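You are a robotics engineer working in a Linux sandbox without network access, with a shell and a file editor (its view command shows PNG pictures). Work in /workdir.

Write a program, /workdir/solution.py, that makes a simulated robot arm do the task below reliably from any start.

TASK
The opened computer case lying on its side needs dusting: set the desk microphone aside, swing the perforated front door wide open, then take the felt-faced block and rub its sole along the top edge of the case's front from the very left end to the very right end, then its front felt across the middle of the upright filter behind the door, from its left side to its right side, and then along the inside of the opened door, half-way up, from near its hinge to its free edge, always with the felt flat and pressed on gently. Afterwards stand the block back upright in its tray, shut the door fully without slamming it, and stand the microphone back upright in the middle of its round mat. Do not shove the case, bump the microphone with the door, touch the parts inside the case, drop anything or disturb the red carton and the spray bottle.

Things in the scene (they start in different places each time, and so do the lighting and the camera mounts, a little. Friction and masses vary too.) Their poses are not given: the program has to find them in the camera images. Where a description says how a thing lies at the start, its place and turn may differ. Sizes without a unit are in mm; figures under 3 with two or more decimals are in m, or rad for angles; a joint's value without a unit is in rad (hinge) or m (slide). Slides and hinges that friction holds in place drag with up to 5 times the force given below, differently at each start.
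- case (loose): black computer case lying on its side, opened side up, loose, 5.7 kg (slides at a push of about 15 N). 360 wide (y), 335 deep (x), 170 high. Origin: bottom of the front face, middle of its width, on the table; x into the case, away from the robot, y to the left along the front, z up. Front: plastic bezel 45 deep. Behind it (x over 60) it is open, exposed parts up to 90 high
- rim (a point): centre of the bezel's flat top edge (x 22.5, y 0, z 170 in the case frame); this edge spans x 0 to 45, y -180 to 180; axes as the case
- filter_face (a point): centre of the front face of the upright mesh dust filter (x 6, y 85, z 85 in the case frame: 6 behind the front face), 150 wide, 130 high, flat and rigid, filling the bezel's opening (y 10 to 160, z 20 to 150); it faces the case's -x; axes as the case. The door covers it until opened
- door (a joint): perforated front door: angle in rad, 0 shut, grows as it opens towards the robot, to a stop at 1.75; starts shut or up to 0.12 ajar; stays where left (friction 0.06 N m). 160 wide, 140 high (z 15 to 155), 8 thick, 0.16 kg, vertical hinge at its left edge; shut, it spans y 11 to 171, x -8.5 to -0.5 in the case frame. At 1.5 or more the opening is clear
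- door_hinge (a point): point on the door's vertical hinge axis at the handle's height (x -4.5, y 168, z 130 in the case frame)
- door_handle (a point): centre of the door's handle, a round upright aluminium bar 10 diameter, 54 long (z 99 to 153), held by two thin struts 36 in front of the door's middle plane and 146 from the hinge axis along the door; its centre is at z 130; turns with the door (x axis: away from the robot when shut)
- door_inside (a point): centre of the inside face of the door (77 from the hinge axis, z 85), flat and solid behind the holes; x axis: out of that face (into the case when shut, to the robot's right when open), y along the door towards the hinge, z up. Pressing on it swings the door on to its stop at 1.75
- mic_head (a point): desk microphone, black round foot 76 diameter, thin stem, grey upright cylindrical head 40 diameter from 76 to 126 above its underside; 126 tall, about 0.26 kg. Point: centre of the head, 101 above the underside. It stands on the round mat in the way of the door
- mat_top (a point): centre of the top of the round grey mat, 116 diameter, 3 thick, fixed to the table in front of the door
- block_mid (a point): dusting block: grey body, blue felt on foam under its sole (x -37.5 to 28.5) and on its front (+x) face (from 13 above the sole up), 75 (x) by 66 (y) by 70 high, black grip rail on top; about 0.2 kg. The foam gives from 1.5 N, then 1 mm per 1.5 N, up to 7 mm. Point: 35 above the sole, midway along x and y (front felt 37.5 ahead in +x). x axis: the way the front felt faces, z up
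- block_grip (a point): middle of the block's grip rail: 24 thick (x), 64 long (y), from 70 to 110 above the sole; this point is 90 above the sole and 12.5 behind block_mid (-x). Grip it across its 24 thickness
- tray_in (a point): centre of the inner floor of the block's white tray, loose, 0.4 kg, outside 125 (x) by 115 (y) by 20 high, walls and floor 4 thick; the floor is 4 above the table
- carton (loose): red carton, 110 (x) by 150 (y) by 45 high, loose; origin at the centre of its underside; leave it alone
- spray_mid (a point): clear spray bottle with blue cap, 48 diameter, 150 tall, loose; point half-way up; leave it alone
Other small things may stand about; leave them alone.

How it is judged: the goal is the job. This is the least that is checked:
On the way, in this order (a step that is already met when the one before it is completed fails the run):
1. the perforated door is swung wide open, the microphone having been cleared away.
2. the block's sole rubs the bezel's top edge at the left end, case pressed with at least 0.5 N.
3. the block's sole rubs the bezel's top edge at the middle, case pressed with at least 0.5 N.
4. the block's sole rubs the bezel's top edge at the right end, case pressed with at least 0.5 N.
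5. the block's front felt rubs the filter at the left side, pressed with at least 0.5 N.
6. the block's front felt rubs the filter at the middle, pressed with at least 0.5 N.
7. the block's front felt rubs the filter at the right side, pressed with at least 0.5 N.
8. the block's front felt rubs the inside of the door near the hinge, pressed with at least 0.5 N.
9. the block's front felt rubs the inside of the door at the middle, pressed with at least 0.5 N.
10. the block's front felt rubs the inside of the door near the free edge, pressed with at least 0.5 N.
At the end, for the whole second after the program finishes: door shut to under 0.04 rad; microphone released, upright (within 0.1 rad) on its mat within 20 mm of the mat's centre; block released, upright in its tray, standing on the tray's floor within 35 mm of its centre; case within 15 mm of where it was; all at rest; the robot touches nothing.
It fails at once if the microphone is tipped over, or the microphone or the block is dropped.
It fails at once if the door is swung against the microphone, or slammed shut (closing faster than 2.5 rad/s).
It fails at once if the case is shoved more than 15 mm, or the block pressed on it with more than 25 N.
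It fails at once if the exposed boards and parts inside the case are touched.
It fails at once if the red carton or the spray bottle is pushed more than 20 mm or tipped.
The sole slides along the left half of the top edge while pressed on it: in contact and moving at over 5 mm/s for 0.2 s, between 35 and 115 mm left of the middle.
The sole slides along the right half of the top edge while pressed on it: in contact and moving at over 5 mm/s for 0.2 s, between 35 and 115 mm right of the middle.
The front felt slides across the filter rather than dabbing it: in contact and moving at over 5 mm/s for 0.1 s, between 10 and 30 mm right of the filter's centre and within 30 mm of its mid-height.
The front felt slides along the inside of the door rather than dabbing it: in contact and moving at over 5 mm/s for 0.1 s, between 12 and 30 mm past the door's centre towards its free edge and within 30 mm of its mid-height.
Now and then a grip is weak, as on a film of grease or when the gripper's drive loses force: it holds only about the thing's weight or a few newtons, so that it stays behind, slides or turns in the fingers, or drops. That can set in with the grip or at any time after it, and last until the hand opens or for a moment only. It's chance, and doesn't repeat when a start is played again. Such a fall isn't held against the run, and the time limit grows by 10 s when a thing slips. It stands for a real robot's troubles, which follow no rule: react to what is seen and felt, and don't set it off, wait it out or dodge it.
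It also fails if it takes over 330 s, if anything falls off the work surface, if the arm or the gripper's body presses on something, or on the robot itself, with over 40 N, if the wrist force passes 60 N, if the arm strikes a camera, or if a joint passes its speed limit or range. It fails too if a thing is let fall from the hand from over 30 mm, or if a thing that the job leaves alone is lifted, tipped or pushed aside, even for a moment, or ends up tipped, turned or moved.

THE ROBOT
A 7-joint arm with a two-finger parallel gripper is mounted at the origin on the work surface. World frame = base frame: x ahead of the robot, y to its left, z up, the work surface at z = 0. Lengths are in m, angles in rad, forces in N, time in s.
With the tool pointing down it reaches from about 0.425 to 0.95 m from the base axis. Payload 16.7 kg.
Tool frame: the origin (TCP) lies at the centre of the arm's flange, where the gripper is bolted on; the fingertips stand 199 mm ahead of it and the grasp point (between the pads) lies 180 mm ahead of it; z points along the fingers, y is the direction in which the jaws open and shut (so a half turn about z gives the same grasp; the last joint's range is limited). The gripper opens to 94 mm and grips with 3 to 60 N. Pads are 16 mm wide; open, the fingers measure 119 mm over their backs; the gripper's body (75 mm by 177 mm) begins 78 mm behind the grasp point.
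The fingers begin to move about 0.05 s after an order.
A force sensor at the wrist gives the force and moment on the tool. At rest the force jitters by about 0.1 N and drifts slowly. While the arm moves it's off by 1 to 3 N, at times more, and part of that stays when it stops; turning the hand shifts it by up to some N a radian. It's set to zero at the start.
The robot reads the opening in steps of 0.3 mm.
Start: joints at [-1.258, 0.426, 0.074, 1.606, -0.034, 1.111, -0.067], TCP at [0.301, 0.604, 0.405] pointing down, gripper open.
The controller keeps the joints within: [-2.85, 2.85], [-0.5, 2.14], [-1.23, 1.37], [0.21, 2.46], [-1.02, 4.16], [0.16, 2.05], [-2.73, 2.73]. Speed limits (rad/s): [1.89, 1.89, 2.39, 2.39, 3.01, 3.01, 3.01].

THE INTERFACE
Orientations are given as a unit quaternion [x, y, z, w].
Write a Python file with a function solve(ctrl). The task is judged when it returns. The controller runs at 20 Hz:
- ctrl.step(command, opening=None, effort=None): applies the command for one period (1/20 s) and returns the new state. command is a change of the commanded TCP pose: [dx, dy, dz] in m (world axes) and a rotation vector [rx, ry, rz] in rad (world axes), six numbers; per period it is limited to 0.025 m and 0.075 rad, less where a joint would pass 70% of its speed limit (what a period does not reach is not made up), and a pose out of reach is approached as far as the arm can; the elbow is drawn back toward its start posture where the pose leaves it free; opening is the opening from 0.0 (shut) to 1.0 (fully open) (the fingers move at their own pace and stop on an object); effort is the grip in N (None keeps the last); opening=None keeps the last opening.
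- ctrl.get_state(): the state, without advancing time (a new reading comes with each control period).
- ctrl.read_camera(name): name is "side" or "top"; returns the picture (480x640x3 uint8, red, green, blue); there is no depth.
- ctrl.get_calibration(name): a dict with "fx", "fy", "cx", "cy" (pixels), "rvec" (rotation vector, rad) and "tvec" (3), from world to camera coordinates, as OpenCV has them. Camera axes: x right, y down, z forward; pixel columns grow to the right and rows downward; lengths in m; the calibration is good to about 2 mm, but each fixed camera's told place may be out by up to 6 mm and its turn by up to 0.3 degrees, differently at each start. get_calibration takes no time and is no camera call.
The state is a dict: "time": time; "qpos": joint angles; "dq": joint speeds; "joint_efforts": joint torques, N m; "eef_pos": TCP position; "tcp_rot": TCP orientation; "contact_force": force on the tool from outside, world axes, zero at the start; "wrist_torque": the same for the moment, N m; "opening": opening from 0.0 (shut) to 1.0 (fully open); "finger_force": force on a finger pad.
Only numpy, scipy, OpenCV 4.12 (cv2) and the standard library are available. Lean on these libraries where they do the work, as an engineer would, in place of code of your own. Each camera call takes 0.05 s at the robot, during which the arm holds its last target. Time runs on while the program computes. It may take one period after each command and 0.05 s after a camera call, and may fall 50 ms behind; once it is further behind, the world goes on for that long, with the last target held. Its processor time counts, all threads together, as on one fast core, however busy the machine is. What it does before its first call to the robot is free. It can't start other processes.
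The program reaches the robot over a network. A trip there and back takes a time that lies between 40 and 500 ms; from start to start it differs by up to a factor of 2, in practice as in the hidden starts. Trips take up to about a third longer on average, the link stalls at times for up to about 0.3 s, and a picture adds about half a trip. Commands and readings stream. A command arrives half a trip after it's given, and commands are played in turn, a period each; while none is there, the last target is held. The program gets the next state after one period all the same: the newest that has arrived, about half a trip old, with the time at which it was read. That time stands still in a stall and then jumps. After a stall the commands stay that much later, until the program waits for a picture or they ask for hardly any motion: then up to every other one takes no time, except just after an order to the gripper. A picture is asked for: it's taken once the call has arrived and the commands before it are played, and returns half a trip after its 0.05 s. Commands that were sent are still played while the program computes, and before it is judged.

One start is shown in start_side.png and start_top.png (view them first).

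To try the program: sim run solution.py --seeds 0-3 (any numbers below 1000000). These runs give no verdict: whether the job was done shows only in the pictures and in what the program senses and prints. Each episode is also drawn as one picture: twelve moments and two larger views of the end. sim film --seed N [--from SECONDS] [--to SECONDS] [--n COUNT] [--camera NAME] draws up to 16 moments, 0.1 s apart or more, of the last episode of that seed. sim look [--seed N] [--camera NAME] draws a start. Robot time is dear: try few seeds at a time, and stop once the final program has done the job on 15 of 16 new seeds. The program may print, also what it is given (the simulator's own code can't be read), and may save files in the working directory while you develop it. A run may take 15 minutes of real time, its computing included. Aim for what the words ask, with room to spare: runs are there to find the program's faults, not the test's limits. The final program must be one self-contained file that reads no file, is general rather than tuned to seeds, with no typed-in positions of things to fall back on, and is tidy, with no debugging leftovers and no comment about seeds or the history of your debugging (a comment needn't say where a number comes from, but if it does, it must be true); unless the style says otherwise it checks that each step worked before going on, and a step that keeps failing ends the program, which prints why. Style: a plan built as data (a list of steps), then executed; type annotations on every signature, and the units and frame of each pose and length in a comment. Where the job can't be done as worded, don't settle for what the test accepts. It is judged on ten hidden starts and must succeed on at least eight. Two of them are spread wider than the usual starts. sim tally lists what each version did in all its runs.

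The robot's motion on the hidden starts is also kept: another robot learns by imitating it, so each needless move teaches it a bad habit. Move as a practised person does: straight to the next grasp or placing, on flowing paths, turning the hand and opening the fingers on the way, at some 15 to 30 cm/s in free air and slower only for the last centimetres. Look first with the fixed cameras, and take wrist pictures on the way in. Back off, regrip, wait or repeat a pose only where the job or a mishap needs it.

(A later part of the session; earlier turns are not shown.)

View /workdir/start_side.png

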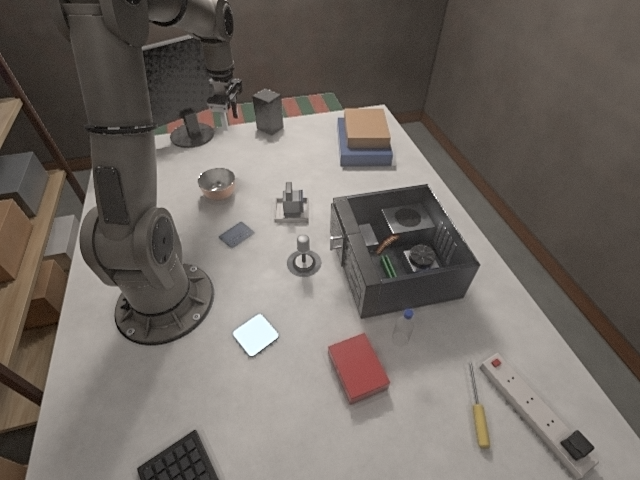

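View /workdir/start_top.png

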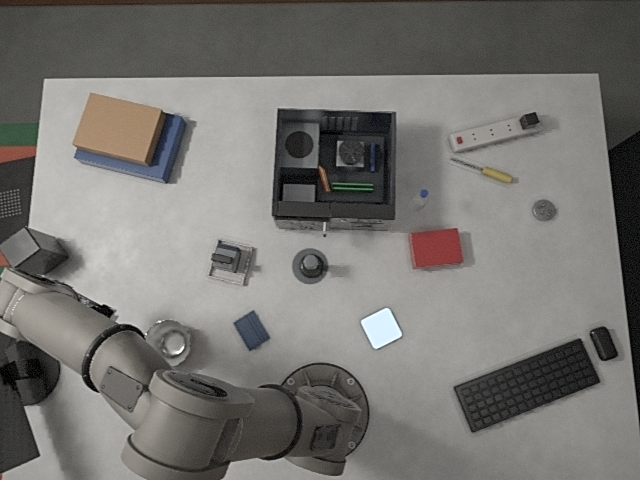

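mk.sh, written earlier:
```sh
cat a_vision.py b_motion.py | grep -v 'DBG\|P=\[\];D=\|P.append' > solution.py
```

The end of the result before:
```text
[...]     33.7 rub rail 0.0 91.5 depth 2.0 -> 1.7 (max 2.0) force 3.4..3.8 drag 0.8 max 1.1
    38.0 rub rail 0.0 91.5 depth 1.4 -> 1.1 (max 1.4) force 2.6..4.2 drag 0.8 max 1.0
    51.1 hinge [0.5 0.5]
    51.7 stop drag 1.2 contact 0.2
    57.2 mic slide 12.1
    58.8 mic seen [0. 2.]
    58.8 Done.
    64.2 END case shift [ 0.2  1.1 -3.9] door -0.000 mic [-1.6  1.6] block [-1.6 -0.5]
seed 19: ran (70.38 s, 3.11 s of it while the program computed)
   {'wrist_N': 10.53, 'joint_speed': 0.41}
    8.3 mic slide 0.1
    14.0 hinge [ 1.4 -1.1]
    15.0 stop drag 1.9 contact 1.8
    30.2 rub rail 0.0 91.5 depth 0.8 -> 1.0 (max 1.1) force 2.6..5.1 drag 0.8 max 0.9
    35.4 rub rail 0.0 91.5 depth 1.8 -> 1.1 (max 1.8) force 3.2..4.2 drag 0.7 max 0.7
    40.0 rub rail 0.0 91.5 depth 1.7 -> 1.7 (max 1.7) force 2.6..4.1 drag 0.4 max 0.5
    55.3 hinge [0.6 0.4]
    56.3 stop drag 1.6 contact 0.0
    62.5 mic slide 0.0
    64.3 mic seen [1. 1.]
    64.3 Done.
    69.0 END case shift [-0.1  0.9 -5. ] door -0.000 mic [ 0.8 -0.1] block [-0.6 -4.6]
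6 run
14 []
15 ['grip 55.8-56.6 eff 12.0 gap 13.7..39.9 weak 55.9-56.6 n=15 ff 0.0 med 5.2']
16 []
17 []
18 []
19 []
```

```bash
cd /workdir && cat mk.sh && bash mk.sh && python3 -c "import solution" && wc -l solution.py && cat solution.py | sed -n 1,520p
```

```text
cat a_vision.py b_motion.py | grep -v 'DBG\|P=\[\];D=\|P.append' > solution.py
1154 solution.py
"""Dust the front of an opened computer case with a felt-faced block.

The two fixed cameras locate the things by fitting edge models to the pictures; the robot's own
base plate, and later the door's hinge as felt by the hand, take out the cameras' mounting errors.
The job itself is the list PLAN at the end of this file.

Lengths are in m, angles in rad, forces in N, unless marked mm. Frames:
  world  the robot's base; z = 0 is the table
  case   bottom of the front face, middle of its width; x into the case, y to the left
  door   on the hinge axis; x out of the door's inside, y from the free edge to the hinge
  block  under the middle of the block; x the way the front felt faces
A planar pose is (x, y, yaw) in the world frame. A hand pose is (x, y, z, yaw) of the grasp point
in the world frame, with the fingers pointing down and the jaws moving at right angles to the yaw.
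"""
from __future__ import annotations

from collections import deque
from dataclasses import dataclass, replace
from functools import cached_property
from itertools import product
from typing import Any, Callable, Iterable, Sequence

import cv2
import numpy as np
from scipy import interpolate, ndimage, optimize
from scipy.spatial.transform import Rotation

Array = np.ndarray
Span = tuple[float, float]
MM = 1e-3
UP = np.array([0.0, 0.0, 1.0])
QUARTER = np.pi / 2


class Failure(Exception):
    """A step did not work."""


# -------------------------------------------------------------------------------------- geometry

def place(pose: Array, points: Array) -> Array:
    """World coordinates of points (m, 2-D or 3-D) given in the frame of a planar pose."""
    out = np.array(points, float)
    c, s = np.cos(pose[2]), np.sin(pose[2])
    out[..., :2] = out[..., :2] @ [[c, s], [-s, c]] + pose[:2]
    return out


def local(pose: Array, points: Array) -> Array:
    """The inverse of place()."""
    out = np.array(points, float)
    c, s = np.cos(pose[2]), np.sin(pose[2])
    out[..., :2] = (out[..., :2] - pose[:2]) @ [[c, -s], [s, c]]
    return out


def mm(*lengths: float) -> Array:
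    """Lengths given in mm, in m."""
    return np.array(lengths, float) * MM


def heading(yaw: float) -> Array:
    """Level unit vector at a yaw (rad, world)."""
    return np.array([np.cos(yaw), np.sin(yaw), 0.0])


def wrap(angle: float, period: float = 2 * np.pi) -> float:
    """The equivalent angle (rad) nearest to zero."""
    return (angle + period / 2) % period - period / 2


@dataclass(frozen=True)
class Prism:
    """Upright convex solid, in the frame of a thing or of the world."""
    corners: Array  # m, x-y outline, counter-clockwise
    bottom: float   # m
    top: float      # m

    def at(self, pose: Array) -> Prism:
        return replace(self, corners=place(pose, self.corners))

    @cached_property
    def faces(self) -> tuple[Array, Array]:
        """Outward normals and offsets (m) of the sides, the top and the bottom."""
        side = np.roll(self.corners, -1, 0) - self.corners
        out = side[:, ::-1] * [1, -1] / np.linalg.norm(side, axis=1, keepdims=True)
        return (np.r_[np.c_[out, np.zeros(len(out))], [UP, -UP]],
                np.r_[(out * self.corners).sum(1), self.top, -self.bottom])

    def edges(self, eye: Array) -> Array:
        """End points (m) of the edges that show from the point eye, which lies above."""
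        normals, offsets = self.faces
        facing = (normals @ eye > offsets)[:-2]
        before = np.roll(facing, 1)
        upright = facing | before if len(facing) == 4 else facing ^ before
        low, high = (np.c_[self.corners, np.full(len(facing), z)] for z in (self.bottom, self.top))
        return np.r_[np.stack([high, np.roll(high, -1, 0)], 1),
                     np.stack([low, np.roll(low, -1, 0)], 1)[facing],
                     np.stack([low, high], 1)[upright]]

    def hides(self, points: Array, eye: Array) -> Array:
        """Which points (m) lie in or behind this solid, seen from the point eye."""
        normals, offsets = self.faces
        rate = (eye - points) @ normals.T + 1e-12
        cross = (offsets - 0.3 * MM - points @ normals.T) / rate
        return np.where(rate < 0, cross, 0).max(1).clip(0) < np.where(rate > 0, cross, 1).min(1)


def box(x: Span, y: Span, z: Span) -> Prism:
    """Box from its extents in mm."""
    return Prism(np.array([mm(x[0], y[0]), mm(x[1], y[0]), mm(x[1], y[1]), mm(x[0], y[1])]), *mm(*z))


def cylinder(diameter: float, z: Span, x: float = 0, y: float = 0) -> Prism:
    """Upright cylinder from its sizes in mm."""
    turn = np.linspace(0, 2 * np.pi, int(16 + diameter / 4), endpoint=False)
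    return Prism(np.c_[np.cos(turn), np.sin(turn)] * diameter / 2 * MM + mm(x, y), *mm(*z))


# mm, each in its thing's own frame with z = 0 on the table; "base" is the robot's base plate.
MODELS: dict[str, list[Prism]] = {
    "base": [cylinder(292, (0, 4)), cylinder(278, (16, 16))]
            + [cylinder(20, (16, 16), 90.5 * i, 90.5 * j) for i, j in ((1, 1), (1, -1), (-1, -1))],
    "case": [box((0, 335), (-180, 180), (0, 170))],
    "door": [box((-4, 4), (-157, 3), (15, 155)), cylinder(10, (99, 153), -36, -146)],
    "mat": [cylinder(116, (3, 3))],
    "mic": [cylinder(76, (3, 10)), cylinder(40, (79, 129))],
    "tray": [box((-62.5, 62.5), (-57.5, 57.5), (20, 20))],
    "block": [box((-37.5, 23.5), (-32, 32), (4, 74)), box((23.5, 37.5), (-33, 33), (17, 74)),
              box((-24.5, -0.5), (-32, 32), (74, 114))],
}
# Parts of a model not to be matched (mm, same frames): behind the arm; the case's shiny rear edge.
MASKS: dict[str, list[Prism]] = {
    "base": [cylinder(190, (0, 400)), cylinder(190, (100, 600), -40, 110)],
    "case": [box((333, 337), (-182, 182), (168, 172))],
}
OCCLUDERS = {"case": ("door", "mic"), "door": ("case",), "mat": ("mic",),
             "tray": ("block", "case", "mic"), "block": ("case", "mic")}
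HINGE = mm(-4.5, 168)  # m, case frame
MAT_TOP, TRAY_FLOOR, RIM_TOP = mm(3, 4, 170)  # m, world z
CASE_CENTRE = mm(167.5, 0)  # m, case frame


# ---------------------------------------------------------------------------------------- vision

CAMERAS = ("top", "side")
IMAGE_SIZE = np.array([640, 480])  # pixels
GAMMA = 2.2
EDGE_CONTRAST = 15.0  # grey levels per pixel of a clear edge
CHANCE_MATCH = 0.2    # edge score that clutter reaches, and that hidden edges are given
GOOD_MATCH = 0.28     # least edge score of a thing that is really there
SURE_MATCH = 0.44     # score at which there is no need to look farther
CELL = 4 * MM         # m, pitch of the table map
TABLE = np.stack(np.meshgrid(np.arange(0.15, 1.05, CELL), np.arange(-0.75, 0.75, CELL), [0.0],
                             indexing="ij"), -1)[:, :, 0]  # m, world: the cells of the table map
TABLE_RADIUS = np.hypot(TABLE[..., 0], TABLE[..., 1])  # m from the base axis
IN_REACH = (TABLE_RADIUS > 0.33) & (TABLE_RADIUS < 0.95)
MOUNT_ERROR = np.array([3 * MM] * 3 + [0.003] * 3)  # m and rad, one standard deviation


@dataclass(frozen=True)
class Camera:
    turn: Array    # rotation matrix, world to camera
    eye: Array     # m, world
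    focal: Array   # pixels
    centre: Array  # pixels

    @staticmethod
    def from_calibration(told: dict[str, Any]) -> Camera:
        turn = Rotation.from_rotvec(told["rvec"]).as_matrix()
        return Camera(turn, -turn.T @ told["tvec"], np.array([told["fx"], told["fy"]]),
                      np.array([told["cx"], told["cy"]]))

    def corrected(self, error: Array) -> Camera:
        """This camera shifted by error[:3] (m, world) and turned by error[3:] (rad, camera)."""
        return replace(self, eye=self.eye + error[:3], turn=cv2.Rodrigues(error[3:])[0] @ self.turn)

    def project(self, points: Array) -> Array:
        """Pixels of points (m, world)."""
        seen = (points - self.eye) @ self.turn.T
        return seen[..., :2] / seen[..., 2:] * self.focal + self.centre


def sample(image: Array, pixels: Array) -> Array:
    """An image's values at a 2-D array of pixel positions."""
    return cv2.remap(image, pixels.astype(np.float32), None, cv2.INTER_CUBIC,
                     borderMode=cv2.BORDER_REPLICATE)


class Picture:
    """A camera image with its gradients of brightness (in linear light) and of blueness."""

    def __init__(self, rgb: Array) -> None:
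        self.rgb = rgb.astype(np.float32)
        self.grey = self.rgb.mean(2)
        self.neutral = np.median(self.rgb[::16, ::16], (0, 1))  # the colour of grey in this light
        layers = np.dstack([self.grey ** GAMMA, 1.5 * (self.rgb[..., 2] - self.rgb[..., 0])])
        self.slopes = np.dstack([cv2.Sobel(layers, -1, 1, 0), cv2.Sobel(layers, -1, 0, 1)]) / 8
        level = cv2.GaussianBlur(self.grey, (0, 0), 4)[..., None] + 5
        self.slopes[..., ::2] /= GAMMA * level ** (GAMMA - 1)

    def contrast(self, pixels: Array, normals: Array) -> tuple[Array, Array]:
        """Gradient across and along M edges with the given normals, at N x M pixels."""
        slopes = sample(self.slopes, pixels)
        across = slopes[..., :2] * normals[:, :1] + slopes[..., 2:] * normals[:, 1:]
        along = slopes[..., 0] * normals[:, 1] - slopes[..., 2] * normals[:, 0]
        return np.hypot(across[..., 0], across[..., 1]), abs(along)

    def nearest_edges(self, pixels: Array, normals: Array, reach: float) -> tuple[Array, Array]:
        """Offset (pixels) along each normal to the best edge within reach, and its weight."""
        ticks = np.arange(-reach, reach + 0.01, 0.25)
        across, _ = self.contrast(pixels + ticks[:, None, None] * normals, normals)
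        across = ndimage.gaussian_filter1d(across, 1.0, axis=0)
        peaks = np.zeros(across.shape)
        peaks[1:-1] = across[1:-1] * (across[1:-1] > np.maximum(across[:-2], across[2:]))
        best = (peaks * np.exp(-(ticks[:, None] / reach) ** 2)).argmax(0)
        return ticks[best], np.tanh(peaks[best, np.arange(len(best))] / EDGE_CONTRAST)


View = tuple[Camera, Picture]
Match = tuple[float, Array]  # score, planar pose


def outline(camera: Camera, solids: Sequence[Prism], others: Sequence[Prism],
            spacing: float = 2.0) -> tuple[Array, Array, float]:
    """Points (m, world) spacing pixels apart on the solids' visible edges, their image normals,
    and the share of the edges that the other solids and the picture's border leave visible."""
    ends = np.concatenate([solid.edges(camera.eye) for solid in solids])
    span = np.diff(camera.project(ends), axis=1)[:, 0]
    length = np.linalg.norm(span, axis=1) + 1e-9
    run = np.cumsum(length)
    marks = np.arange(spacing / 2, run[-1], spacing)
    edge = np.searchsorted(run, marks)
    share = ((run[edge] - marks) / length[edge])[:, None]
    points = ends[edge, 0] * share + ends[edge, 1] * (1 - share)
    normals = span[edge, ::-1] * [1, -1] / length[edge, None]
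    own = ~np.any([solid.hides(points, camera.eye) for solid in solids], 0)
    seen = own & ~np.any([solid.hides(points, camera.eye) for solid in others], 0)
    seen &= (abs(camera.project(points) - IMAGE_SIZE / 2) < IMAGE_SIZE / 2 - 3).all(1)
    return points[seen], normals[seen], seen.sum() / own.sum()


def best_of(matches: Iterable[Match]) -> Match:
    return max(matches, key=lambda match: match[0])


def search(views: Sequence[View], model: Sequence[Prism], centre: Array, reach: float, step: float,
           yaws: Iterable[float] = (0.0,), others: Sequence[Prism] = (),
           spacing: float = 2.0) -> Match:
    """The model's best edge match on a grid (reach and step in m) around centre (m, world)."""
    ticks = np.arange(-reach, reach + step / 2, step)
    shifts = np.stack(np.meshgrid(ticks, ticks, [0.0]), -1).reshape(-1, 3)
    matches = []
    for yaw in yaws:
        solids = [solid.at(np.r_[centre[:2], yaw]) for solid in model]
        score = np.full(len(shifts), CHANCE_MATCH)
        for camera, picture in views:
            points, normals, share = outline(camera, solids, others, spacing)
            if share:
                slopes = picture.contrast(camera.project(points + shifts[:, None]), normals)
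                across, along = np.tanh(np.array(slopes) / EDGE_CONTRAST).mean(2)
                score += (across - along / 2 - CHANCE_MATCH) * share / len(views)
        matches.append((score.max(), np.r_[centre[:2] + shifts[score.argmax(), :2], yaw]))
    return best_of(matches)


def accepted(name: str, match: Match) -> Array:
    """The planar pose of a match that is good enough."""
    if match[0] < GOOD_MATCH:
        raise Failure(f"the cameras do not show the {name}")
    return match[1]


def table_map(view: View, height: float) -> Array:
    """The picture's colours at the table map's cells, lifted to a height (m)."""
    return sample(view[1].rgb, view[0].project(TABLE + UP * height)).clip(1)


def shade_and_tint(view: View, height: float) -> tuple[Array, Array]:
    """Table maps at a height (m) of log brightness and of how far the hue is from the table's."""
    tone = np.log(cv2.GaussianBlur(table_map(view, height), (0, 0), 1) + 5)
    return tone.max(2), np.ptp(tone - np.median(tone, (0, 1)), axis=2)


def peaks(score: Array, count: int) -> list[tuple[int, int]]:
    """Cells of the highest local maxima in a table map."""
    rows, columns = np.nonzero(score == ndimage.maximum_filter(score, 31))
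    return [(rows[i], columns[i]) for i in np.argsort(-score[rows, columns])[:count]]


def block_likeness(top: View) -> Array:
    """Table map that is high on small, dark, colourless things."""
    shade, tint = (cv2.GaussianBlur(layer, (0, 0), 0.02 / CELL) for layer in shade_and_tint(top, 0.07))
    dark = ndimage.grey_closing(shade, int(0.15 / CELL)) - shade
    return dark.clip(0, 0.3) - tint


def tray_guesses(top: View, case: Array) -> list[Array]:
    """Planar poses of the squares most like the tray with the block in it, away from the case."""
    level = table_map(top, 0.02).mean(2)
    slope = np.dstack([cv2.Sobel(level, -1, 0, 1), cv2.Sobel(level, -1, 1, 0)]) / 8 / EDGE_CONTRAST
    yaws = np.arange(0, QUARTER, np.pi / 24)
    squares = []
    for yaw in yaws:
        kernel = np.zeros((51, 51), np.float32)
        for side in range(4):
            ends = place(np.array([25, 25, yaw + side * QUARTER]),
                         np.array([mm(58, -52), mm(58, 52)]) / CELL)
            cv2.line(kernel, *ends[:, ::-1].round().astype(int), (-1.0) ** side, 2)
        ahead, aside = (np.tanh(abs(slope @ heading(a)[:2])) for a in (yaw, yaw + QUARTER))
        squares.append(cv2.filter2D(np.float32(ahead - aside), -1, kernel / abs(kernel).sum()))
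    in_case = local(case, TABLE)
    allowed = IN_REACH & ((in_case[..., 0] < -0.05) | (abs(in_case[..., 1]) > 0.22))
    return [np.r_[TABLE[cell][:2], yaws[np.argmax([square[cell] for square in squares])]]
            for cell in peaks((np.max(squares, 0) + block_likeness(top)) * allowed, 4)]


def felt_score(views: Sequence[View], pose: Array, floor: float) -> float:
    """Bonus for a block pose on a floor (m, world z) that puts blue felt between grey flanks."""
    def blueness(x: Span) -> float:  # x in mm, block frame
        patch = np.stack(np.meshgrid(np.linspace(*x, 4), np.linspace(-28, 28, 12), [70.0]), -1)
        ratios = []
        for camera, picture in views:
            seen = sample(picture.rgb, camera.project(place(pose, patch[:, :, 0] * MM) + floor * UP))
            tint = seen.mean((0, 1)).clip(1) / picture.neutral
            ratios.append(np.log(tint[2] / tint[0]))
        return float(np.mean(ratios))

    flanks = max(abs(blueness((6, 18))), abs(blueness((50, 60))))
    return 0.2 * np.tanh((blueness((27, 35)) - flanks) / 0.15)


def block_on(floor: float) -> list[Prism]:
    """The block's model standing on a floor (m, world z)."""
    rise = floor - TRAY_FLOOR
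    return [replace(part, bottom=part.bottom + rise, top=part.top + rise) for part in MODELS["block"]]


def find_block(views: Sequence[View], trays: Sequence[Array], others: Sequence[Prism]) -> Match:
    """The block in one of some likely trays (planar poses), facing any of that tray's sides."""
    matches = [search(views, MODELS["block"], tray, 24 * MM, 4 * MM,
                      tray[2] + side * QUARTER + np.linspace(-0.24, 0.24, 5), others, spacing=4)
               for tray in trays for side in range(4)]
    _, pose = best_of((score + felt_score(views, pose, TRAY_FLOOR), pose) for score, pose in matches)
    score, pose = search(views, MODELS["block"], pose, 6 * MM, MM,
                         wrap(pose[2]) + np.linspace(-0.12, 0.12, 9), others)
    return score + felt_score(views, pose, TRAY_FLOOR), pose


class Scene:
    """Joint estimate of the cameras' mounting errors, the things' planar poses and the door angle."""
    THINGS = ("case", "mat", "mic", "tray", "block")

    def __init__(self, cameras: Sequence[Camera]) -> None:
        self.told = cameras
        self.mounts = 6 * len(cameras)
        self.state = np.zeros(self.mounts + 3 * len(self.THINGS) + 1)
        self.covariance = np.eye(len(self.state))

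    def slot(self, name: str) -> slice:
        start = self.mounts + 3 * self.THINGS.index(name)
        return slice(start, start + 3)

    def __setitem__(self, name: str, pose: Array) -> None:
        self.state[self.slot(name)] = pose

    def __getitem__(self, name: str) -> Array:
        return self.pose(name, self.state)

    def pose(self, name: str, state: Array) -> Array:
        """A thing's planar pose according to a state vector."""
        if name == "base":
            return np.zeros(3)
        if name == "door":
            case = self.pose("case", state)
            return np.r_[place(case, HINGE), case[2] - state[-1]]
        return state[self.slot(name)].copy()

    @property
    def door_angle(self) -> float:
        return float(self.state[-1])

    @door_angle.setter
    def door_angle(self, angle: float) -> None:
        self.state[-1] = angle

    def cameras(self, state: Array) -> list[Camera]:
        return [told.corrected(state[6 * i:6 * i + 6]) for i, told in enumerate(self.told)]

    def views(self, pictures: Sequence[Picture]) -> list[View]:
        return list(zip(self.cameras(self.state), pictures))

    def solids(self, *names: str) -> list[Prism]:
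        return [solid.at(self[name]) for name in names for solid in MODELS[name]]

    def survey(self, pictures: Sequence[Picture]) -> None:
        """Find everything in the first pictures."""
        for i, view in enumerate(self.views(pictures)):
            _, base = search([view], MODELS["base"], np.zeros(2), 18 * MM, 1.5 * MM,
                             others=MASKS["base"])
            self.state[6 * i:6 * i + 2] = -base[:2]
        self.refine(pictures, ["base"], [2, 1.5])

        views = self.views(pictures)
        grey = table_map(views[0], 0.17).mean(2)
        dark = -ndimage.uniform_filter(grey - np.median(grey), int(0.35 / CELL), mode="constant")
        centred = [solid.at(np.r_[-CASE_CENTRE, 0]) for solid in MODELS["case"]]
        middle = accepted("case", search(views, centred, TABLE[peaks(dark, 1)[0]], 48 * MM, 6 * MM,
                                         np.linspace(-0.6, 0.6, 31), spacing=8))
        self["case"] = np.r_[place(middle, -CASE_CENTRE), middle[2]]
        self.refine(pictures, ["base", "case"], [5, 3, 2])

        views = self.views(pictures)
        self.find_door(views, np.arange(0, 0.2, 0.01))
        _, mat = search(views, MODELS["mat"], place(self["case"], mm(-140, 85)), 0.12, 3 * MM,
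                        spacing=3)
        self["mic"] = accepted("microphone", search(views, MODELS["mic"], mat, 36 * MM, 2 * MM))
        self["mat"] = accepted("mat", search(views, MODELS["mat"], mat, 12 * MM, 2 * MM,
                                             others=self.solids("mic")))
        trays = tray_guesses(views[0], self["case"])
        block = accepted("block", find_block(views, trays, self.solids("case")))
        self["block"] = block
        self["tray"] = accepted("tray", search(views, MODELS["tray"], block, 30 * MM, 2.5 * MM,
                                               block[2] + np.linspace(-0.4, 0.4, 17),
                                               self.solids("block", "case")))
        self.refine(pictures, list(MODELS), [2, 1.5, 1.5])

    def find_door(self, views: Sequence[View], angles: Array) -> None:
        """Set the door angle to that of the given ones (rad) which fits the pictures best."""
        yaw = self["case"][2]
        door = accepted("door", search(views, MODELS["door"], self["door"], 0, MM, yaw - angles,
                                       self.solids("case"), spacing=1))
        self.door_angle = yaw - door[2]

    def refine(self, pictures: Sequence[Picture], names: Sequence[str],
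               reaches: Sequence[float]) -> None:
        """Fit the cameras and the named things to the edges found within each reach (pixels)."""
        spread = np.full(len(self.state), 0.1)  # m and rad
        spread[:self.mounts] = np.tile(MOUNT_ERROR, len(self.told))
        spread[[self.slot(name).stop - 1 for name in ("mat", "mic")]] = 1e-5  # round: no yaw
        for reach in reaches:
            marks, trust = [], []
            for i, (camera, picture) in enumerate(self.views(pictures)):
                for name in names:
                    others = self.solids(*(n for n in OCCLUDERS.get(name, ()) if n in names))
                    others += [mask.at(self[name]) for mask in MASKS.get(name, ())]
                    points, normals, _ = outline(camera, self.solids(name), others)
                    if len(points):
                        pixels = camera.project(points)
                        offset, weight = picture.nearest_edges(pixels, normals, reach)
                        marks.append((i, name, local(self[name], points), normals,
                                      (pixels * normals).sum(1) + offset))
                        trust.append(weight * min(1, np.sqrt(60 / len(weight))))

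            def misses(state: Array) -> Array:  # pixels
                cameras = self.cameras(state)
                return np.concatenate([
                    (cameras[i].project(place(self.pose(name, state), points)) * normals).sum(1) - edge
                    for i, name, points, normals, edge in marks])

            miss, slopes = misses(self.state), optimize.approx_fprime(self.state, misses, 1e-6)
            pull = self.state / spread ** 2 * (np.arange(len(spread)) < self.mounts)
            change = np.zeros(len(self.state))
            for _ in range(5):
                weight = np.concatenate(trust) / (1 + ((miss + slopes @ change) / (0.3 * reach)) ** 2)
                self.covariance = np.linalg.inv(slopes.T * weight @ slopes + np.diag(spread ** -2))
                change = -self.covariance @ (slopes.T @ (weight * miss) + pull)
            self.state += change

    def feel_hinge(self, hinge: Array) -> None:
        """Move the case to a hinge position found by touch (m, world); the rest follows in part."""
        slopes = optimize.approx_fprime(self.state, lambda s: self.pose("door", s)[:2], 1e-6)
        gain = self.covariance @ slopes.T @ np.linalg.inv(
            slopes @ self.covariance @ slopes.T + np.eye(2) * (0.7 * MM) ** 2)
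        self.state += gain @ (hinge - self["door"][:2])
        self.covariance -= gain @ slopes @ self.covariance
        self["case"] += np.r_[hinge - self["door"][:2], 0]


def find_parking(scene: Scene, top: View) -> Array:
    """A free spot (m, world) for the microphone, clear of the door's swing and of the dusting."""
    shade, tint = shade_and_tint(top, 0.0)
    busy = (np.hypot(*np.gradient(shade)) > 0.11) | (tint > 0.2)
    from_mat = np.linalg.norm(TABLE[..., :2] - scene["mat"][:2], axis=2)
    busy &= from_mat > 0.08
    busy |= abs(local(scene["tray"], TABLE)).max(2) < 0.07
    room = ndimage.distance_transform_edt(~ndimage.binary_fill_holes(busy)) * CELL
    in_case = local(scene["case"], TABLE)
    allowed = (in_case[..., 0] < -0.08) & (in_case[..., 1] < -0.055) & (TABLE_RADIUS > 0.39)
    level = local(scene["case"], scene["mat"][:2])[0]
    cost = (abs(from_mat - 0.165) + abs(in_case[..., 0] - level) / 2  # well aside, level with the mat
            + 10 * (0.07 - room).clip(0) + 2 * (0.425 - TABLE_RADIUS).clip(0))
    return TABLE[np.unravel_index(np.where(allowed, cost, np.inf).argmin(), cost.shape)][:2]


def find_fallen_block(scene: Scene, views: Sequence[View], lost: Array) -> tuple[Array, float]:
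    """Planar pose and floor (m, world z) of the upright block, which was lost at a planar pose."""
    others = scene.solids("case", "door", "mic")

    def possible(spot: Array, floor: float, slack: float = 0.0) -> bool:  # m, world
        x, y = local(scene["case"], spot[:2])
        across, along = local(scene["door"], spot[:2])
        if floor == RIM_TOP:
            return -slack < x < 0.045 + slack and abs(y) < 0.18 + slack
        in_case = x > slack - 0.025 and abs(y) < 0.205 - slack
        return not in_case and not (abs(across) < 0.03 - slack and -0.18 < along < 0)

    found = [(0.0, np.zeros(4))]
    for tiles, turn in (([0.0], 0.5), ([-0.1, 0.0, 0.1], np.pi)):  # m, rad: close by, then afar
        rough = [(*search(views, block_on(floor), spot, 0.05, 5 * MM, [yaw], others, 4), floor)
                 for spot in lost[:2] + list(product(tiles, tiles))
                 for floor in (TRAY_FLOOR, RIM_TOP) if possible(spot, floor, 0.05)
                 for yaw in lost[2] + np.arange(-turn, turn + 0.01, 0.25)]
        rough = sorted((match for match in rough if possible(*match[1:])), key=lambda match: -match[0])
        for _, guess, floor in rough[:8]:
            score, pose = search(views, block_on(floor), guess, 6 * MM, 2 * MM,
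                                 guess[2] + np.linspace(-0.12, 0.12, 5), others)
            found.append((score + felt_score(views, pose, floor), np.r_[pose, floor]))
        if best_of(found)[0] > SURE_MATCH:
            break
```

```bash
cd /workdir && sed -n 520,860p solution.py
```

```bash
cd /workdir && sed -n 860,1160p solution.py
```

```text
            break
    *rough, floor = accepted("upright block", best_of(found))
    _, pose = search(views, block_on(floor), np.array(rough), 3 * MM, MM,
                     wrap(rough[2]) + np.linspace(-0.06, 0.06, 5), others)
    _, scene["tray"] = search(views, MODELS["tray"], scene["tray"], 20 * MM, 2 * MM,
                              scene["tray"][2] + np.linspace(-0.15, 0.15, 7), others)
    in_tray = abs(local(scene["tray"], pose[:2])).max() < 26 * MM
    return pose, floor if in_tray or floor == RIM_TOP else 0.0


# ---------------------------------------------------------------------------------------- motion

PERIOD = 0.05        # s
GRASP_AHEAD = 0.180  # m from the flange to the grasp point
SENSOR_ARM = 0.225   # m, rough lever about the wrist sensor of a force at the grasp point
FULL_GAP = 0.094     # m between the open pads
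TURN_RADIUS = 0.17   # m of path that one rad of hand turn counts for
FREE_SPEED = 0.25    # m/s
ACCELERATION = 0.5   # m/s^2
ROUNDING = 0.05      # m before and after a corner of a path
CREEP = 0.05         # m/s at most, when feeling for a contact
TOUCH_TIME = 10.0    # s at most for that
BUMP = 15.0          # N; more than this in free air is a collision

Watch = Callable[[], bool | None]  # called every period; may raise Failure, or end a move with True


def path(points: Sequence[Array], speed: float) -> Array:
    """Hand poses, one per period, through hand poses with rounded corners, at a speed (m/s)."""
    scale = np.array([1, 1, 1, TURN_RADIUS])
    corners = np.array(points) * scale
    corners = corners[np.r_[True, np.linalg.norm(np.diff(corners, axis=0), axis=1) > 1e-5]]
    if len(corners) < 2:
        return corners / scale
    knots, t = [corners[0]], np.linspace(0, 1, 15)[:, None]
    for before, corner, after in zip(corners, corners[1:], corners[2:]):
        enter, leave = (corner + (end - corner) * min(0.49, ROUNDING / np.linalg.norm(end - corner))
                        for end in (before, after))
        knots.extend((1 - t) ** 2 * enter + 2 * t * (1 - t) * corner + t ** 2 * leave)
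    knots.append(corners[-1])
    run = np.r_[0, np.cumsum(np.linalg.norm(np.diff(knots, axis=0), axis=1))]
    curve = interpolate.make_interp_spline(run, knots, k=1)
    s = np.linspace(0, run[-1], int(np.clip(run[-1] / MM, 9, 400)))
    bend = np.linalg.norm(np.gradient(np.gradient(curve(s), s, axis=0), s, axis=0), axis=1)
    limit = np.minimum(speed ** 2, 1.5 * ACCELERATION / (ndimage.uniform_filter1d(bend, 5) + 1e-3))
    limit = np.minimum(limit, (0.02 + 5 * (s[-1] - s)) ** 2)  # gentle last centimetres
    limit[[0, -1]] = 0
    pace = np.sqrt((limit + 2 * ACCELERATION * abs(s[:, None] - s)).min(1))
    time = np.r_[0, np.cumsum(2 * np.diff(s) / (pace[1:] + pace[:-1]))]
    ticks = np.linspace(0, time[-1], int(np.ceil(time[-1] / PERIOD)) + 1)[1:]
    return curve(np.interp(ticks, time, s)) / scale


def at_height(pose: Array, z: float) -> Array:
    """A hand pose moved to height z (m, world)."""
    return np.r_[pose[:2], z, pose[3]]


def shifted(pose: Array, shift: Array) -> Array:
    """A hand pose moved by shift (m, world)."""
    return pose + np.r_[shift, 0]


class Arm:
    """The robot, commanded by hand poses."""

    def __init__(self, ctrl: Any) -> None:
        self.ctrl = ctrl
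        self.width, self.effort = FULL_GAP, 10.0  # m and N, as ordered
        self.loads: deque[Array] = deque(maxlen=21)  # level moments (N m) and upward force (N)
        self.zero = np.zeros(3)
        self.weak = 0  # readings in a row with less finger force than ordered
        self.time = -1.0
        self.read(ctrl.step(np.zeros(6)))
        self.goal = self.pose.copy()  # hand pose, as commanded
        self.pace = np.zeros(4)       # its change in the last period

    def read(self, state: dict[str, Any]) -> None:
        axes = Rotation.from_quat(state["tcp_rot"]).as_matrix()
        yaw = wrap(np.arctan2(axes[1, 0], axes[0, 0]) - QUARTER) + QUARTER
        self.pose = np.r_[state["eef_pos"] + GRASP_AHEAD * axes[:, 2], yaw]  # hand pose, as measured
        self.gap = state["opening"] * FULL_GAP  # m
        self.fresh, self.time = state["time"] > self.time, state["time"]
        if self.fresh:
            moment = state["wrist_torque"]
            self.loads.append(np.array([-moment[1], moment[0], state["contact_force"][2]]))
            self.weak = self.weak + 1 if state["finger_force"] < 0.9 * self.effort else 0

    def force(self, below: float = 0.0, readings: int = 3) -> Array:
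        """Force (world) since the last tare(), acting a length (m) below the grasp point.

        Its level part comes from the wrist moment, which is far quieter than the force reading.
        """
        lever = SENSOR_ARM + below
        return (np.median(list(self.loads)[-readings:], 0) - self.zero) / [lever, lever, 1]

    def tare(self) -> None:
        """Zero the load: the moments shift with the yaw, the noisy upward force needs a long look."""
        loads = np.array(self.loads)
        self.zero = np.r_[np.median(loads[-3:, :2], 0), np.median(loads[:, 2])]

    def tick(self, pose: Array) -> None:
        """Command a hand pose for one period."""
        self.pace, self.goal = pose - self.goal, pose.copy()
        self.read(self.ctrl.step(np.insert(self.pace, 3, [0, 0]), self.width / FULL_GAP, self.effort))

    def brake(self) -> None:
        """Come to a stop without a jolt."""
        for share in (0.75, 0.67, 0.5, 0.0):
            self.tick(self.goal + share * self.pace)

    def wait(self, done: Callable[[], bool], limit: float) -> bool:
        """Hold the pose until done(), for at most limit seconds."""
        for _ in range(round(limit / PERIOD)):
            if done():
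                return True
            self.tick(self.goal)
        return done()

    def move(self, *poses: Array, watch: Watch | None = None) -> None:
        """Travel through hand poses in free air, until the readings show the hand at the last."""
        for pose in path([self.goal, *poses], FREE_SPEED):
            self.tick(pose)
            if watch and watch():
                self.back_to(self.pose)
                return
            if np.linalg.norm(self.force(readings=5)) > BUMP:
                self.back_to(self.pose)
                raise Failure("the hand bumped into something")
        if not self.wait(lambda: np.linalg.norm(self.pose - self.goal) < 3 * MM, 2.0):
            self.goal = self.pose.copy()
            raise Failure("the arm did not reach its pose")

    def back_to(self, pose: Array) -> None:
        """Undo the commands that went beyond a hand pose."""
        for step in path([self.goal, pose], FREE_SPEED):
            self.tick(step)

    def touch(self, expected: Array, direction: Array, beyond: float, lead: Span,
              felt: Callable[[], bool], watch: Watch | None = None) -> float | None:
        """Creep along a direction (world) towards the hand pose at which contact is expected.

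        Returns how far (m) past that pose felt() set in, or None if it had not by beyond (m).
        The command leads the measured pose by at most lead[0] (m) at the expected contact and
        lead[1] far from it, so a slow or stalled link cannot drive the hand in deep.
        """
        readings, contact = 0, 0.0
        for _ in range(round(TOUCH_TIME / PERIOD)):
            reached = (self.pose - expected)[:3] @ direction
            sent = (self.goal - expected)[:3] @ direction
            if watch:
                watch()
            if felt():
                contact = contact if readings else reached
                readings += self.fresh or not readings
                if readings == 3:
                    return contact
                self.tick(self.goal)
            elif reached > beyond:
                break
            else:
                readings = 0
                slack = reached + np.clip(lead[0] - 0.6 * reached, *lead) - sent
                self.tick(shifted(self.goal, direction * np.clip(slack / 2, 0, CREEP * PERIOD)))
        return None

    def holds(self, size: float) -> bool:
        """Whether something of a size (m) still keeps the fingers apart."""
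        return self.gap > size - 3.5 * MM

    def grip(self, size: float, effort: float) -> None:
        """Close with an effort (N) on something of a size (m)."""
        self.width, self.effort = 0.0, effort
        gaps: deque[float] = deque(maxlen=3)

        def closed() -> bool:
            if self.fresh:
                gaps.append(self.gap)
            return len(gaps) == 3 and np.ptp(gaps) < 0.4 * MM and self.gap < size + 3 * MM

        if not (self.wait(closed, 2.5) and self.holds(size)):
            raise Failure(f"the fingers closed to {self.gap / MM:.0f} mm, not {size / MM:.0f} mm")
        self.weak = 0

    def release(self, width: float) -> None:
        """Open towards a width (m) until the pads are clear."""
        self.width = max(width, min(self.gap + 12 * MM, FULL_GAP))
        clear = min(self.gap + 8 * MM, self.width - MM)
        if not self.wait(lambda: self.gap > clear, 2.0):
            raise Failure("the fingers did not open")


# ------------------------------------------------------------------------------------------- job

HAND_CRUISE = 0.205   # m, world z of the grasp point at which the fingers clear everything
BLOCK_CRUISE = 0.292  # m, the same for the held block, even if it has slid down in the fingers


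@dataclass(frozen=True)
class Grip:
    size: float    # m between the closed pads
    width: float   # m between the pads on the way in and out
    effort: float  # N
    lead: Span     # m, see Arm.touch(), for feeling with the thing held


GRIPS = {"mic": Grip(40 * MM, 64 * MM, 12.0, (0.6 * MM, 7 * MM)),
         "door": Grip(10 * MM, 34 * MM, 12.0, (1 * MM, 2 * MM)),
         "block": Grip(24 * MM, 50 * MM, 55.0, (2.5 * MM, 7 * MM))}

MIC_GRIP = 101 * MM  # m from the microphone's underside up to the grasp point
MIC_LIFT = 56 * MM   # m from the table up to its underside when carried

HANDLE = mm(-36, -146, 139)  # m, door frame: the grasp point on the handle
DOOR_SHUT, DOOR_OPEN = 0.0, 1.75  # rad, the two stops
SWING_SPEED = 0.12   # m/s of the handle
HANDLE_RATE = 8000.0  # N/m, assumed stiffness of the fingers and the handle along the door
HANDLE_YIELD = 6e-6  # m per N and period by which the hand gives way to an upward force

RAIL_GRIP = mm(-12.5, 0, 91.5)  # m, block frame with z = 0 at the sole: the grasp point
SOLE = mm(-4.5, 0, 0)           # m, same frame: centre of the sole
FRONT = mm(37.5, 0, 41.5)       # m, same frame: centre of the front felt
FOAM_PRELOAD = 1.5   # N before the foam gives
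FOAM_RATE = 1200.0   # N/m, foam and arm in series
FOAM_SETTLING = 0.6  # s, time constant of the force control
MAX_SLIDE = 18 * MM  # m that the block may slide down in the fingers before it is taken anew


@dataclass(frozen=True)
class Stroke:
    """One pass of a felt over a surface; points and offsets in m, in the frame of the carrier."""
    carrier: str    # the thing that has the surface
    felt: Array     # SOLE or FRONT
    facing: float   # rad, yaw of the block in the carrier's frame
    start: Array    # where the felt's centre lands
    end: Array      # where it stops
    lead_in: Sequence[Array]  # offsets from start, passed on the way in
    lead_out: Sequence[Array]  # offsets from end, passed on the way out
    force: float    # N
    speed: float    # m/s
    framed: bool = False  # whether the surface lies sunk in a frame


class Job:
    """The skills that the plan is made of."""

    def __init__(self, ctrl: Any) -> None:
        self.ctrl = ctrl
        self.scene = Scene([Camera.from_calibration(ctrl.get_calibration(name)) for name in CAMERAS])
        pictures = [Picture(rgb) for rgb in [ctrl.read_camera(name) for name in CAMERAS]]
        self.scene.survey(pictures)
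        self.parking = find_parking(self.scene, self.scene.views(pictures)[0])  # m, world
        self.arm = Arm(ctrl)
        self.lookout = self.arm.goal     # hand pose that hides nothing from the cameras
        self.exit: list[Array] = []      # hand poses by which the next move has to leave
        self.thing = "mic"               # the thing last reached for
        self.last_hold = self.lookout    # hand pose at which it was last held, or meant to be
        self.held = False                # whether the fingers have been closed on it
        self.block_floor = TRAY_FLOOR    # m, world z of what the block stands on
        self.on_rail = RAIL_GRIP.copy()  # m, block frame: where the hand really holds the block
        self.rubbed = False              # whether the block has been rubbed since it was gripped

    # Shared moves

    def look(self, *names: str) -> list[View]:
        cameras = dict(zip(CAMERAS, self.scene.cameras(self.scene.state)))
        return [(cameras[name], Picture(self.ctrl.read_camera(name))) for name in names]

    def go(self, *poses: Array, watch: Watch | None = None) -> None:
        """Leave by the pending exit and pass through hand poses, crossing over at the higher level."""
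        way, self.exit = [self.arm.goal, *self.exit], []
        if poses and abs(way[-1][2] - poses[0][2]) > 0.04:
            low, high = sorted([way[-1], poses[0]], key=lambda pose: pose[2])
            way.append(at_height(low, high[2]))
        self.arm.move(*way, *poses, watch=watch)

    def take(self, name: str, pose: Array) -> None:
        """Come down on a thing, shaping the hand on the way, and grip it at a hand pose."""
        arm, grip = self.arm, GRIPS[name]
        cruise = max(HAND_CRUISE, pose[2] + 0.06)

        def shape_hand() -> None:
            if arm.goal[2] > cruise - 25 * MM:
                arm.width = grip.width

        self.thing, self.last_hold = name, pose
        self.go(at_height(pose, cruise), pose, watch=shape_hand)
        self.close()

    def close(self) -> None:
        self.arm.tare()
        self.held = True
        self.arm.grip(GRIPS[self.thing].size, GRIPS[self.thing].effort)

    def check_held(self) -> None:
        if not self.arm.holds(GRIPS[self.thing].size):
            raise Failure(f"the {self.thing} slipped out of the fingers")
        self.last_hold = self.arm.pose

    def set_down(self, pose: Array) -> float:
        """Lower the held thing from above a hand pose until it stands; how much (m) higher it did."""
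        arm = self.arm
        arm.tare()
        contact = arm.touch(pose, -UP, 3 * MM, GRIPS[self.thing].lead,
                            lambda: arm.force(readings=2)[2] > 2.0, self.check_held)
        return -(contact or 0.0)

    def let_go(self) -> None:
        self.arm.release(GRIPS[self.thing].width)
        self.held = False
        self.exit = [at_height(self.arm.goal, max(HAND_CRUISE, self.arm.goal[2] + 0.06))]

    # Microphone

    def mic_hand(self, spot: Array, yaw: float) -> Array:
        """Hand pose on the microphone when that stands on a spot (m, world)."""
        on_mat = np.linalg.norm(spot[:2] - self.scene["mat"][:2]) < 0.058
        return np.r_[spot[:2], MAT_TOP * on_mat + MIC_GRIP, yaw]

    def find_mic(self, views: Sequence[View], near: Array) -> None:
        """Find the upright microphone near a point (m, world)."""
        others = self.scene.solids("case")
        _, rough = search(views, MODELS["mic"], near, 0.09, 3 * MM, others=others)
        self.scene["mic"] = accepted("upright microphone",
                                     search(views, MODELS["mic"], rough, 4 * MM, MM, others=others))

    def move_mic(self, to_mat: bool) -> None:
        arm, scene = self.arm, self.scene
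        target = scene["mat"][:2] if to_mat else self.parking
        way = target - scene["mic"][:2]
        yaw = np.pi + np.clip(wrap(np.arctan2(way[1], way[0]) + QUARTER, np.pi), -0.7, 0.5)
        self.take("mic", self.mic_hand(scene["mic"], yaw))

        def landed() -> bool:
            self.check_held()
            return arm.goal[2] < high - 10 * MM and arm.pace[2] < 0 and arm.force(readings=2)[2] > 5

        down, high = self.mic_hand(target, yaw), MIC_GRIP + MIC_LIFT
        self.go(at_height(arm.goal, high), at_height(down, high), shifted(down, 8 * MM * UP),
                watch=landed)
        slide = self.set_down(down)
```

```text
        slide = self.set_down(down)
        self.let_go()
        scene["mic"] = np.r_[target, 0]
        if to_mat or slide > 3 * MM:
            self.go()
            self.find_mic(self.look("side"), target)
            if np.linalg.norm(scene["mic"][:2] - target) > 12 * MM:
                raise Failure("the microphone stands off its spot")

    # Door

    def handle_hand(self, hinge: Array, angle: float) -> Array:
        """Hand pose on the handle for a hinge position (m, world) and door angle (rad)."""
        yaw = self.scene["case"][2] - angle
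        return np.r_[place(np.r_[hinge, yaw], HANDLE), yaw + np.pi]

    def swing_door(self, stop: float) -> None:
        """Swing the door on to a stop (rad), finding the hinge from the pull along the door."""
        arm, scene = self.arm, self.scene
        hinge, radius = scene["door"][:2], abs(HANDLE[1])
        sense = 1 if stop == DOOR_OPEN else -1
        self.take("door", self.handle_hand(hinge, scene.door_angle))
        nearly = sense * max(sense * stop - 0.012, sense * scene.door_angle)
        arc = path([np.r_[end * radius, 0, 0, 0] for end in (scene.door_angle, nearly)], SWING_SPEED)
        doubt, rise = np.eye(2) * (2 * MM) ** 2, 0.0  # m^2, the hinge's covariance; m
        for angle in arc[:, 0] / radius:
            self.check_held()
            if arm.fresh:
                along = heading(arm.pose[3] - QUARTER)[:2]
                force = arm.force(readings=2)
                miss = (arm.pose[:2] + force[:2] / HANDLE_RATE - hinge) @ along + radius
                doubt += np.eye(2) * (0.05 * MM) ** 2
                gain = doubt @ along / (along @ doubt @ along + (0.5 * MM) ** 2)
                hinge = hinge + gain * miss
                doubt -= np.outer(gain, along @ doubt)
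                rise += force[2] * HANDLE_YIELD
            arm.tick(shifted(self.handle_hand(hinge, angle), rise * UP))

        onward = sense * np.cross(np.r_[arm.goal[:2] - hinge, 0], UP)
        onward /= np.linalg.norm(onward)
        drag = max(0.0, -arm.force(readings=9) @ onward)
        contact = arm.touch(self.handle_hand(hinge, stop), onward, 12 * MM, GRIPS["door"].lead,
                            lambda: -arm.force(readings=2) @ onward > drag + 1.3, self.check_held)
        if contact is None:
            raise Failure("the door's stop was not felt")
        if abs(contact) < 1.8 * MM:  # else the handle has slid in the fingers and misled the estimate
            scene.feel_hinge(hinge)
        scene.door_angle = stop
        self.let_go()

    # Block

    def block_hand(self, point: Array, at: Array, yaw: float) -> Array:
        """Hand pose that puts a point (m, block frame) at a point (m, world), at a block yaw."""
        return np.r_[place(np.r_[at[:2], yaw], self.on_rail - point) + at[2] * UP, yaw + QUARTER]

    def standing_hand(self, pose: Array, floor: float) -> Array:
        """Hand pose on the block when that stands at a planar pose on a height (m, world)."""
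        return self.block_hand(np.zeros(3), np.r_[pose[:2], floor], pose[2])

    def in_bay(self, pose: Array) -> bool:
        """Whether a hand pose lies in the corner between the open door and the case's front."""
        x, y = local(self.scene["case"], pose[:2])
        return -0.2 < x < -0.02 and 0 < y < 0.16 and pose[2] < HAND_CRUISE

    def take_block(self) -> None:
        """Grip the block, unless it is in the hand."""
        if self.held:
            return
        if self.scene.door_angle != DOOR_OPEN:  # a falling block has knocked it
            self.swing_door(DOOR_OPEN)
        # On the bare table it is held higher, so that the gripper's body clears the case.
        self.on_rail = RAIL_GRIP + UP * max(0, 1.5 * (TRAY_FLOOR - self.block_floor))
        self.take("block", self.standing_hand(self.scene["block"], self.block_floor))
        self.lift_block()

    def lift_block(self) -> None:
        """Plan the way up for the block just gripped, clear of the door and the filter's frame."""
        pose, self.rubbed = self.arm.goal, False
        self.exit = [at_height(pose, BLOCK_CRUISE)]
        if self.in_bay(pose):
            away = np.r_[self.scene["mat"][:2] - pose[:2], 0]
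            self.exit = [shifted(pose, 20 * MM * UP), shifted(pose, 40 * MM * UP + away / 2)]

    def check_firm(self) -> None:
        self.check_held()
        if self.arm.weak > 5:
            raise Failure("the grip on the block has gone weak")

    def felt_hand(self, stroke: Stroke, point: Array) -> Array:
        """Hand pose that puts a stroke's felt at a point (m, carrier's frame)."""
        frame = self.scene[stroke.carrier]
        return self.block_hand(stroke.felt, place(frame, point), frame[2] + stroke.facing)

    def pressing_way(self, stroke: Stroke) -> Array:
        """Unit vector (world) from a stroke's felt into its surface."""
        return -UP if stroke.felt is SOLE else heading(self.scene[stroke.carrier][2] + stroke.facing)

    def resistance(self, stroke: Stroke, direction: Array, readings: int = 3) -> float:
        """Force (N) on a stroke's felt against a direction (world)."""
        return -self.arm.force(self.on_rail[2] - stroke.felt[2], readings) @ direction

    def land(self, stroke: Stroke) -> None:
        """Bring the felt into touch at the stroke's start, and learn how the block sits in the hand."""
        arm, into, lead_in = self.arm, self.pressing_way(stroke), stroke.lead_in
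        least = 2.0 if stroke.felt is SOLE else 1.2  # N, clear of the noise
        for _ in range(3):
            way = [self.felt_hand(stroke, stroke.start + offset) for offset in lead_in]
            self.go(*way, watch=self.check_firm)
            arm.tare()
            contact = arm.touch(self.felt_hand(stroke, stroke.start), into, 10 * MM, GRIPS["block"].lead,
                                lambda: self.resistance(stroke, into, 2) > least, self.check_firm)
            if contact is None:
                raise Failure("the felt met nothing")
            if stroke.felt is SOLE:
                self.on_rail[2] += max(0.0, -contact)
                if self.on_rail[2] > RAIL_GRIP[2] + MAX_SLIDE:
                    raise Failure("the block has slid far down in the fingers")
                return
            if contact > (-3.5 if stroke.framed else -8) * MM:
                return
            if not stroke.framed:
                break
            # The felt is on the frame: the block sits farther left in the hand than thought.
            self.exit, lead_in = way[-1:], lead_in[-1:]
            self.on_rail[1] -= 5 * MM
        raise Failure("the felt met something too early")

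    def rub(self, stroke: Stroke) -> None:
        """Draw a felt from the stroke's start to its end, pressing with a steady force."""
        self.take_block()
        self.land(stroke)
        arm, into = self.arm, self.pressing_way(stroke)
        start, end = self.felt_hand(stroke, stroke.start), self.felt_hand(stroke, stroke.end)
        along = (end - start)[:3] / np.linalg.norm(end - start)
        missing = stroke.force - max(self.resistance(stroke, into, 2), FOAM_PRELOAD)
        depth = landing = (arm.pose - start)[:3] @ into + missing / FOAM_RATE  # m into the surface
        self.rubbed, light = True, 0
        for pose in path([start, end], stroke.speed):
            arm.tick(shifted(pose, depth * into))
            self.check_held()
            if not arm.fresh:
                continue
            pressure = self.resistance(stroke, into)
            depth += (stroke.force - pressure) / FOAM_RATE * PERIOD / FOAM_SETTLING
            light = light + 1 if pressure < 1.0 else 0
            if arm.weak or (stroke.felt is SOLE and depth > landing + 1.8 * MM):
                raise Failure("the block has slipped in the fingers")
            if light > 3:
                raise Failure("the felt lost the surface")
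            if self.resistance(stroke, along) > stroke.force + 1:
                stuck = arm.pose
                arm.back_to(shifted(stuck, -2 * MM * along))
                if (end - stuck)[:3] @ along > 8 * MM:
                    raise Failure("the block caught on something")
                break  # it has run up against the far side of the frame
        self.exit = [self.felt_hand(stroke, stroke.end + offset) for offset in stroke.lead_out]

    def stand_block(self, pose: Array, floor: float, straight: bool = False,
                    slide_limit: float = np.inf) -> None:
        """Stand the held block at a planar pose on a floor (m, world z), straight or from above.

        It is not let go if it lands more than slide_limit (m) higher than expected.
        """
        down = self.standing_hand(pose, floor)
        above = floor + RAIL_GRIP[2] + 30 * MM
        if straight:
            above = min(above, self.arm.goal[2])
        else:
            self.exit.append(at_height([self.arm.goal, *self.exit][-1], BLOCK_CRUISE))
        self.go(at_height(down, above), watch=self.check_held)
        if self.set_down(down) > slide_limit:
            raise Failure("the block landed too high")
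        self.scene["block"], self.block_floor = pose, floor
        self.let_go()

    def return_block(self) -> None:
        self.take_block()
        self.stand_block(self.scene["tray"], TRAY_FLOOR, slide_limit=13 * MM)  # its wall is 16 mm high

    # Mishaps

    def regrip_block(self) -> None:
        """Stand the held block on the nearest safe spot and grip it anew."""
        arm, scene = self.arm, self.scene
        case, yaw = scene["case"], arm.goal[3] - QUARTER
        x, y = local(case, arm.goal[:2])
        if abs(x - 0.013) < 0.02 and abs(y) < 0.17 and abs(yaw - case[2]) < 0.1:
            spot = place(case, np.array([25 * MM, np.clip(y, -0.155, 0.155)]))
            self.stand_block(np.r_[spot, case[2]], RIM_TOP, straight=True)
        elif not self.rubbed and np.linalg.norm(arm.goal[:2] - scene["block"][:2]) < 0.1:
            self.stand_block(scene["block"], self.block_floor, straight=True)
        else:
            self.stand_block(np.r_[scene["mat"][:2], np.clip(yaw, -0.3, QUARTER)], MAT_TOP,
                             straight=self.in_bay(arm.goal))
        if self.rubbed:  # it may have turned or slid along the rail
            _, seen = search(self.look("side"), block_on(self.block_floor), scene["block"], 32 * MM,
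                             2 * MM, [scene["block"][2]], scene.solids("mic"))
            sideways = local(scene["block"], seen[:2]) * [0, 1]
            scene["block"] = np.r_[place(scene["block"], sideways), seen[2]]
        self.on_rail, self.exit = RAIL_GRIP.copy(), []
        arm.move(self.standing_hand(scene["block"], self.block_floor))
        self.close()
        self.lift_block()

    def find_loose_block(self) -> None:
        """Clear the cameras' view and find the block and what it may have moved."""
        scene = self.scene
        lost = np.r_[self.last_hold[:2], self.last_hold[3] - QUARTER]
        lost[:2] = place(lost, -RAIL_GRIP[:2])
        self.go(self.lookout)
        views = self.look(*CAMERAS)
        self.find_mic(views, scene["mic"])
        scene.find_door(views, np.arange(DOOR_OPEN, 0, -0.01))
        scene["block"], self.block_floor = find_fallen_block(scene, views, lost)
        if scene.door_angle > DOOR_OPEN - 0.06:
            scene.door_angle = DOOR_OPEN

    def recover(self) -> None:
        """After a failure, get back to a known state from which the step can start over."""
        arm, scene = self.arm, self.scene
        arm.brake()
        self.exit = []
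        if self.held and arm.holds(GRIPS[self.thing].size):
            if self.thing == "block":
                self.regrip_block()
                return
            if self.thing == "mic":
                self.set_down(self.mic_hand(arm.goal, arm.goal[3]))
        self.let_go()
        if self.thing == "block":
            self.find_loose_block()
            return
        self.go(at_height(self.last_hold, self.exit[0][2]))
        if self.thing == "mic":
            self.find_mic(self.look("side"), self.last_hold)
        else:
            scene.find_door(self.look("side"), np.arange(DOOR_OPEN, -0.005, -0.01))


# ------------------------------------------------------------------------------------------ plan

RIM = Stroke("case", SOLE, 0.0, start=mm(21, 163, 170), end=mm(21, -163, 170),
             lead_in=[mm(0, 0, 24)], lead_out=[mm(0, 0, 30), mm(0, 90, 30)],
             force=4.0, speed=0.11)
FILTER = Stroke("case", FRONT, 0.0, start=mm(6, 123, 88), end=mm(6, 47, 88),
                lead_in=[mm(-32, -14, 0), mm(-10, 0, 0)], lead_out=[mm(-35, 0, 0)],
                force=3.5, speed=0.05, framed=True)
DOOR = Stroke("door", FRONT, np.pi, start=mm(4, -38, 88), end=mm(4, -135, 88),
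              lead_in=[mm(25, -28, 0), mm(7, 0, 0)], lead_out=[mm(22, 0, 0)],
              force=3.0, speed=0.06)


@dataclass(frozen=True)
class Step:
    title: str
    skill: Callable[..., None]
    arguments: tuple[Any, ...] = ()


PLAN = [
    Step("set the microphone aside", Job.move_mic, (False,)),
    Step("open the door", Job.swing_door, (DOOR_OPEN,)),
    Step("take the block", Job.take_block),
    Step("dust the top edge", Job.rub, (RIM,)),
    Step("dust the filter", Job.rub, (FILTER,)),
    Step("dust the inside of the door", Job.rub, (DOOR,)),
    Step("stand the block in its tray", Job.return_block),
    Step("shut the door", Job.swing_door, (DOOR_SHUT,)),
    Step("stand the microphone on its mat", Job.move_mic, (True,)),
]
ATTEMPTS = 5


def carry_out(job: Job, step: Step) -> None:
    for attempt in range(ATTEMPTS):
        try:
            if attempt:
                job.recover()
            step.skill(job, *step.arguments)
            return
        except Failure as failure:
            print(f"{step.title}: {failure}")
    raise Failure(f"could not {step.title} in {ATTEMPTS} attempts")


def solve(ctrl: Any) -> None:
    try:
        job = Job(ctrl)
        for step in PLAN:
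            carry_out(job, step)
    except Failure as failure:
        print(f"Giving up: {failure}")
    else:
        print("Done.")
```

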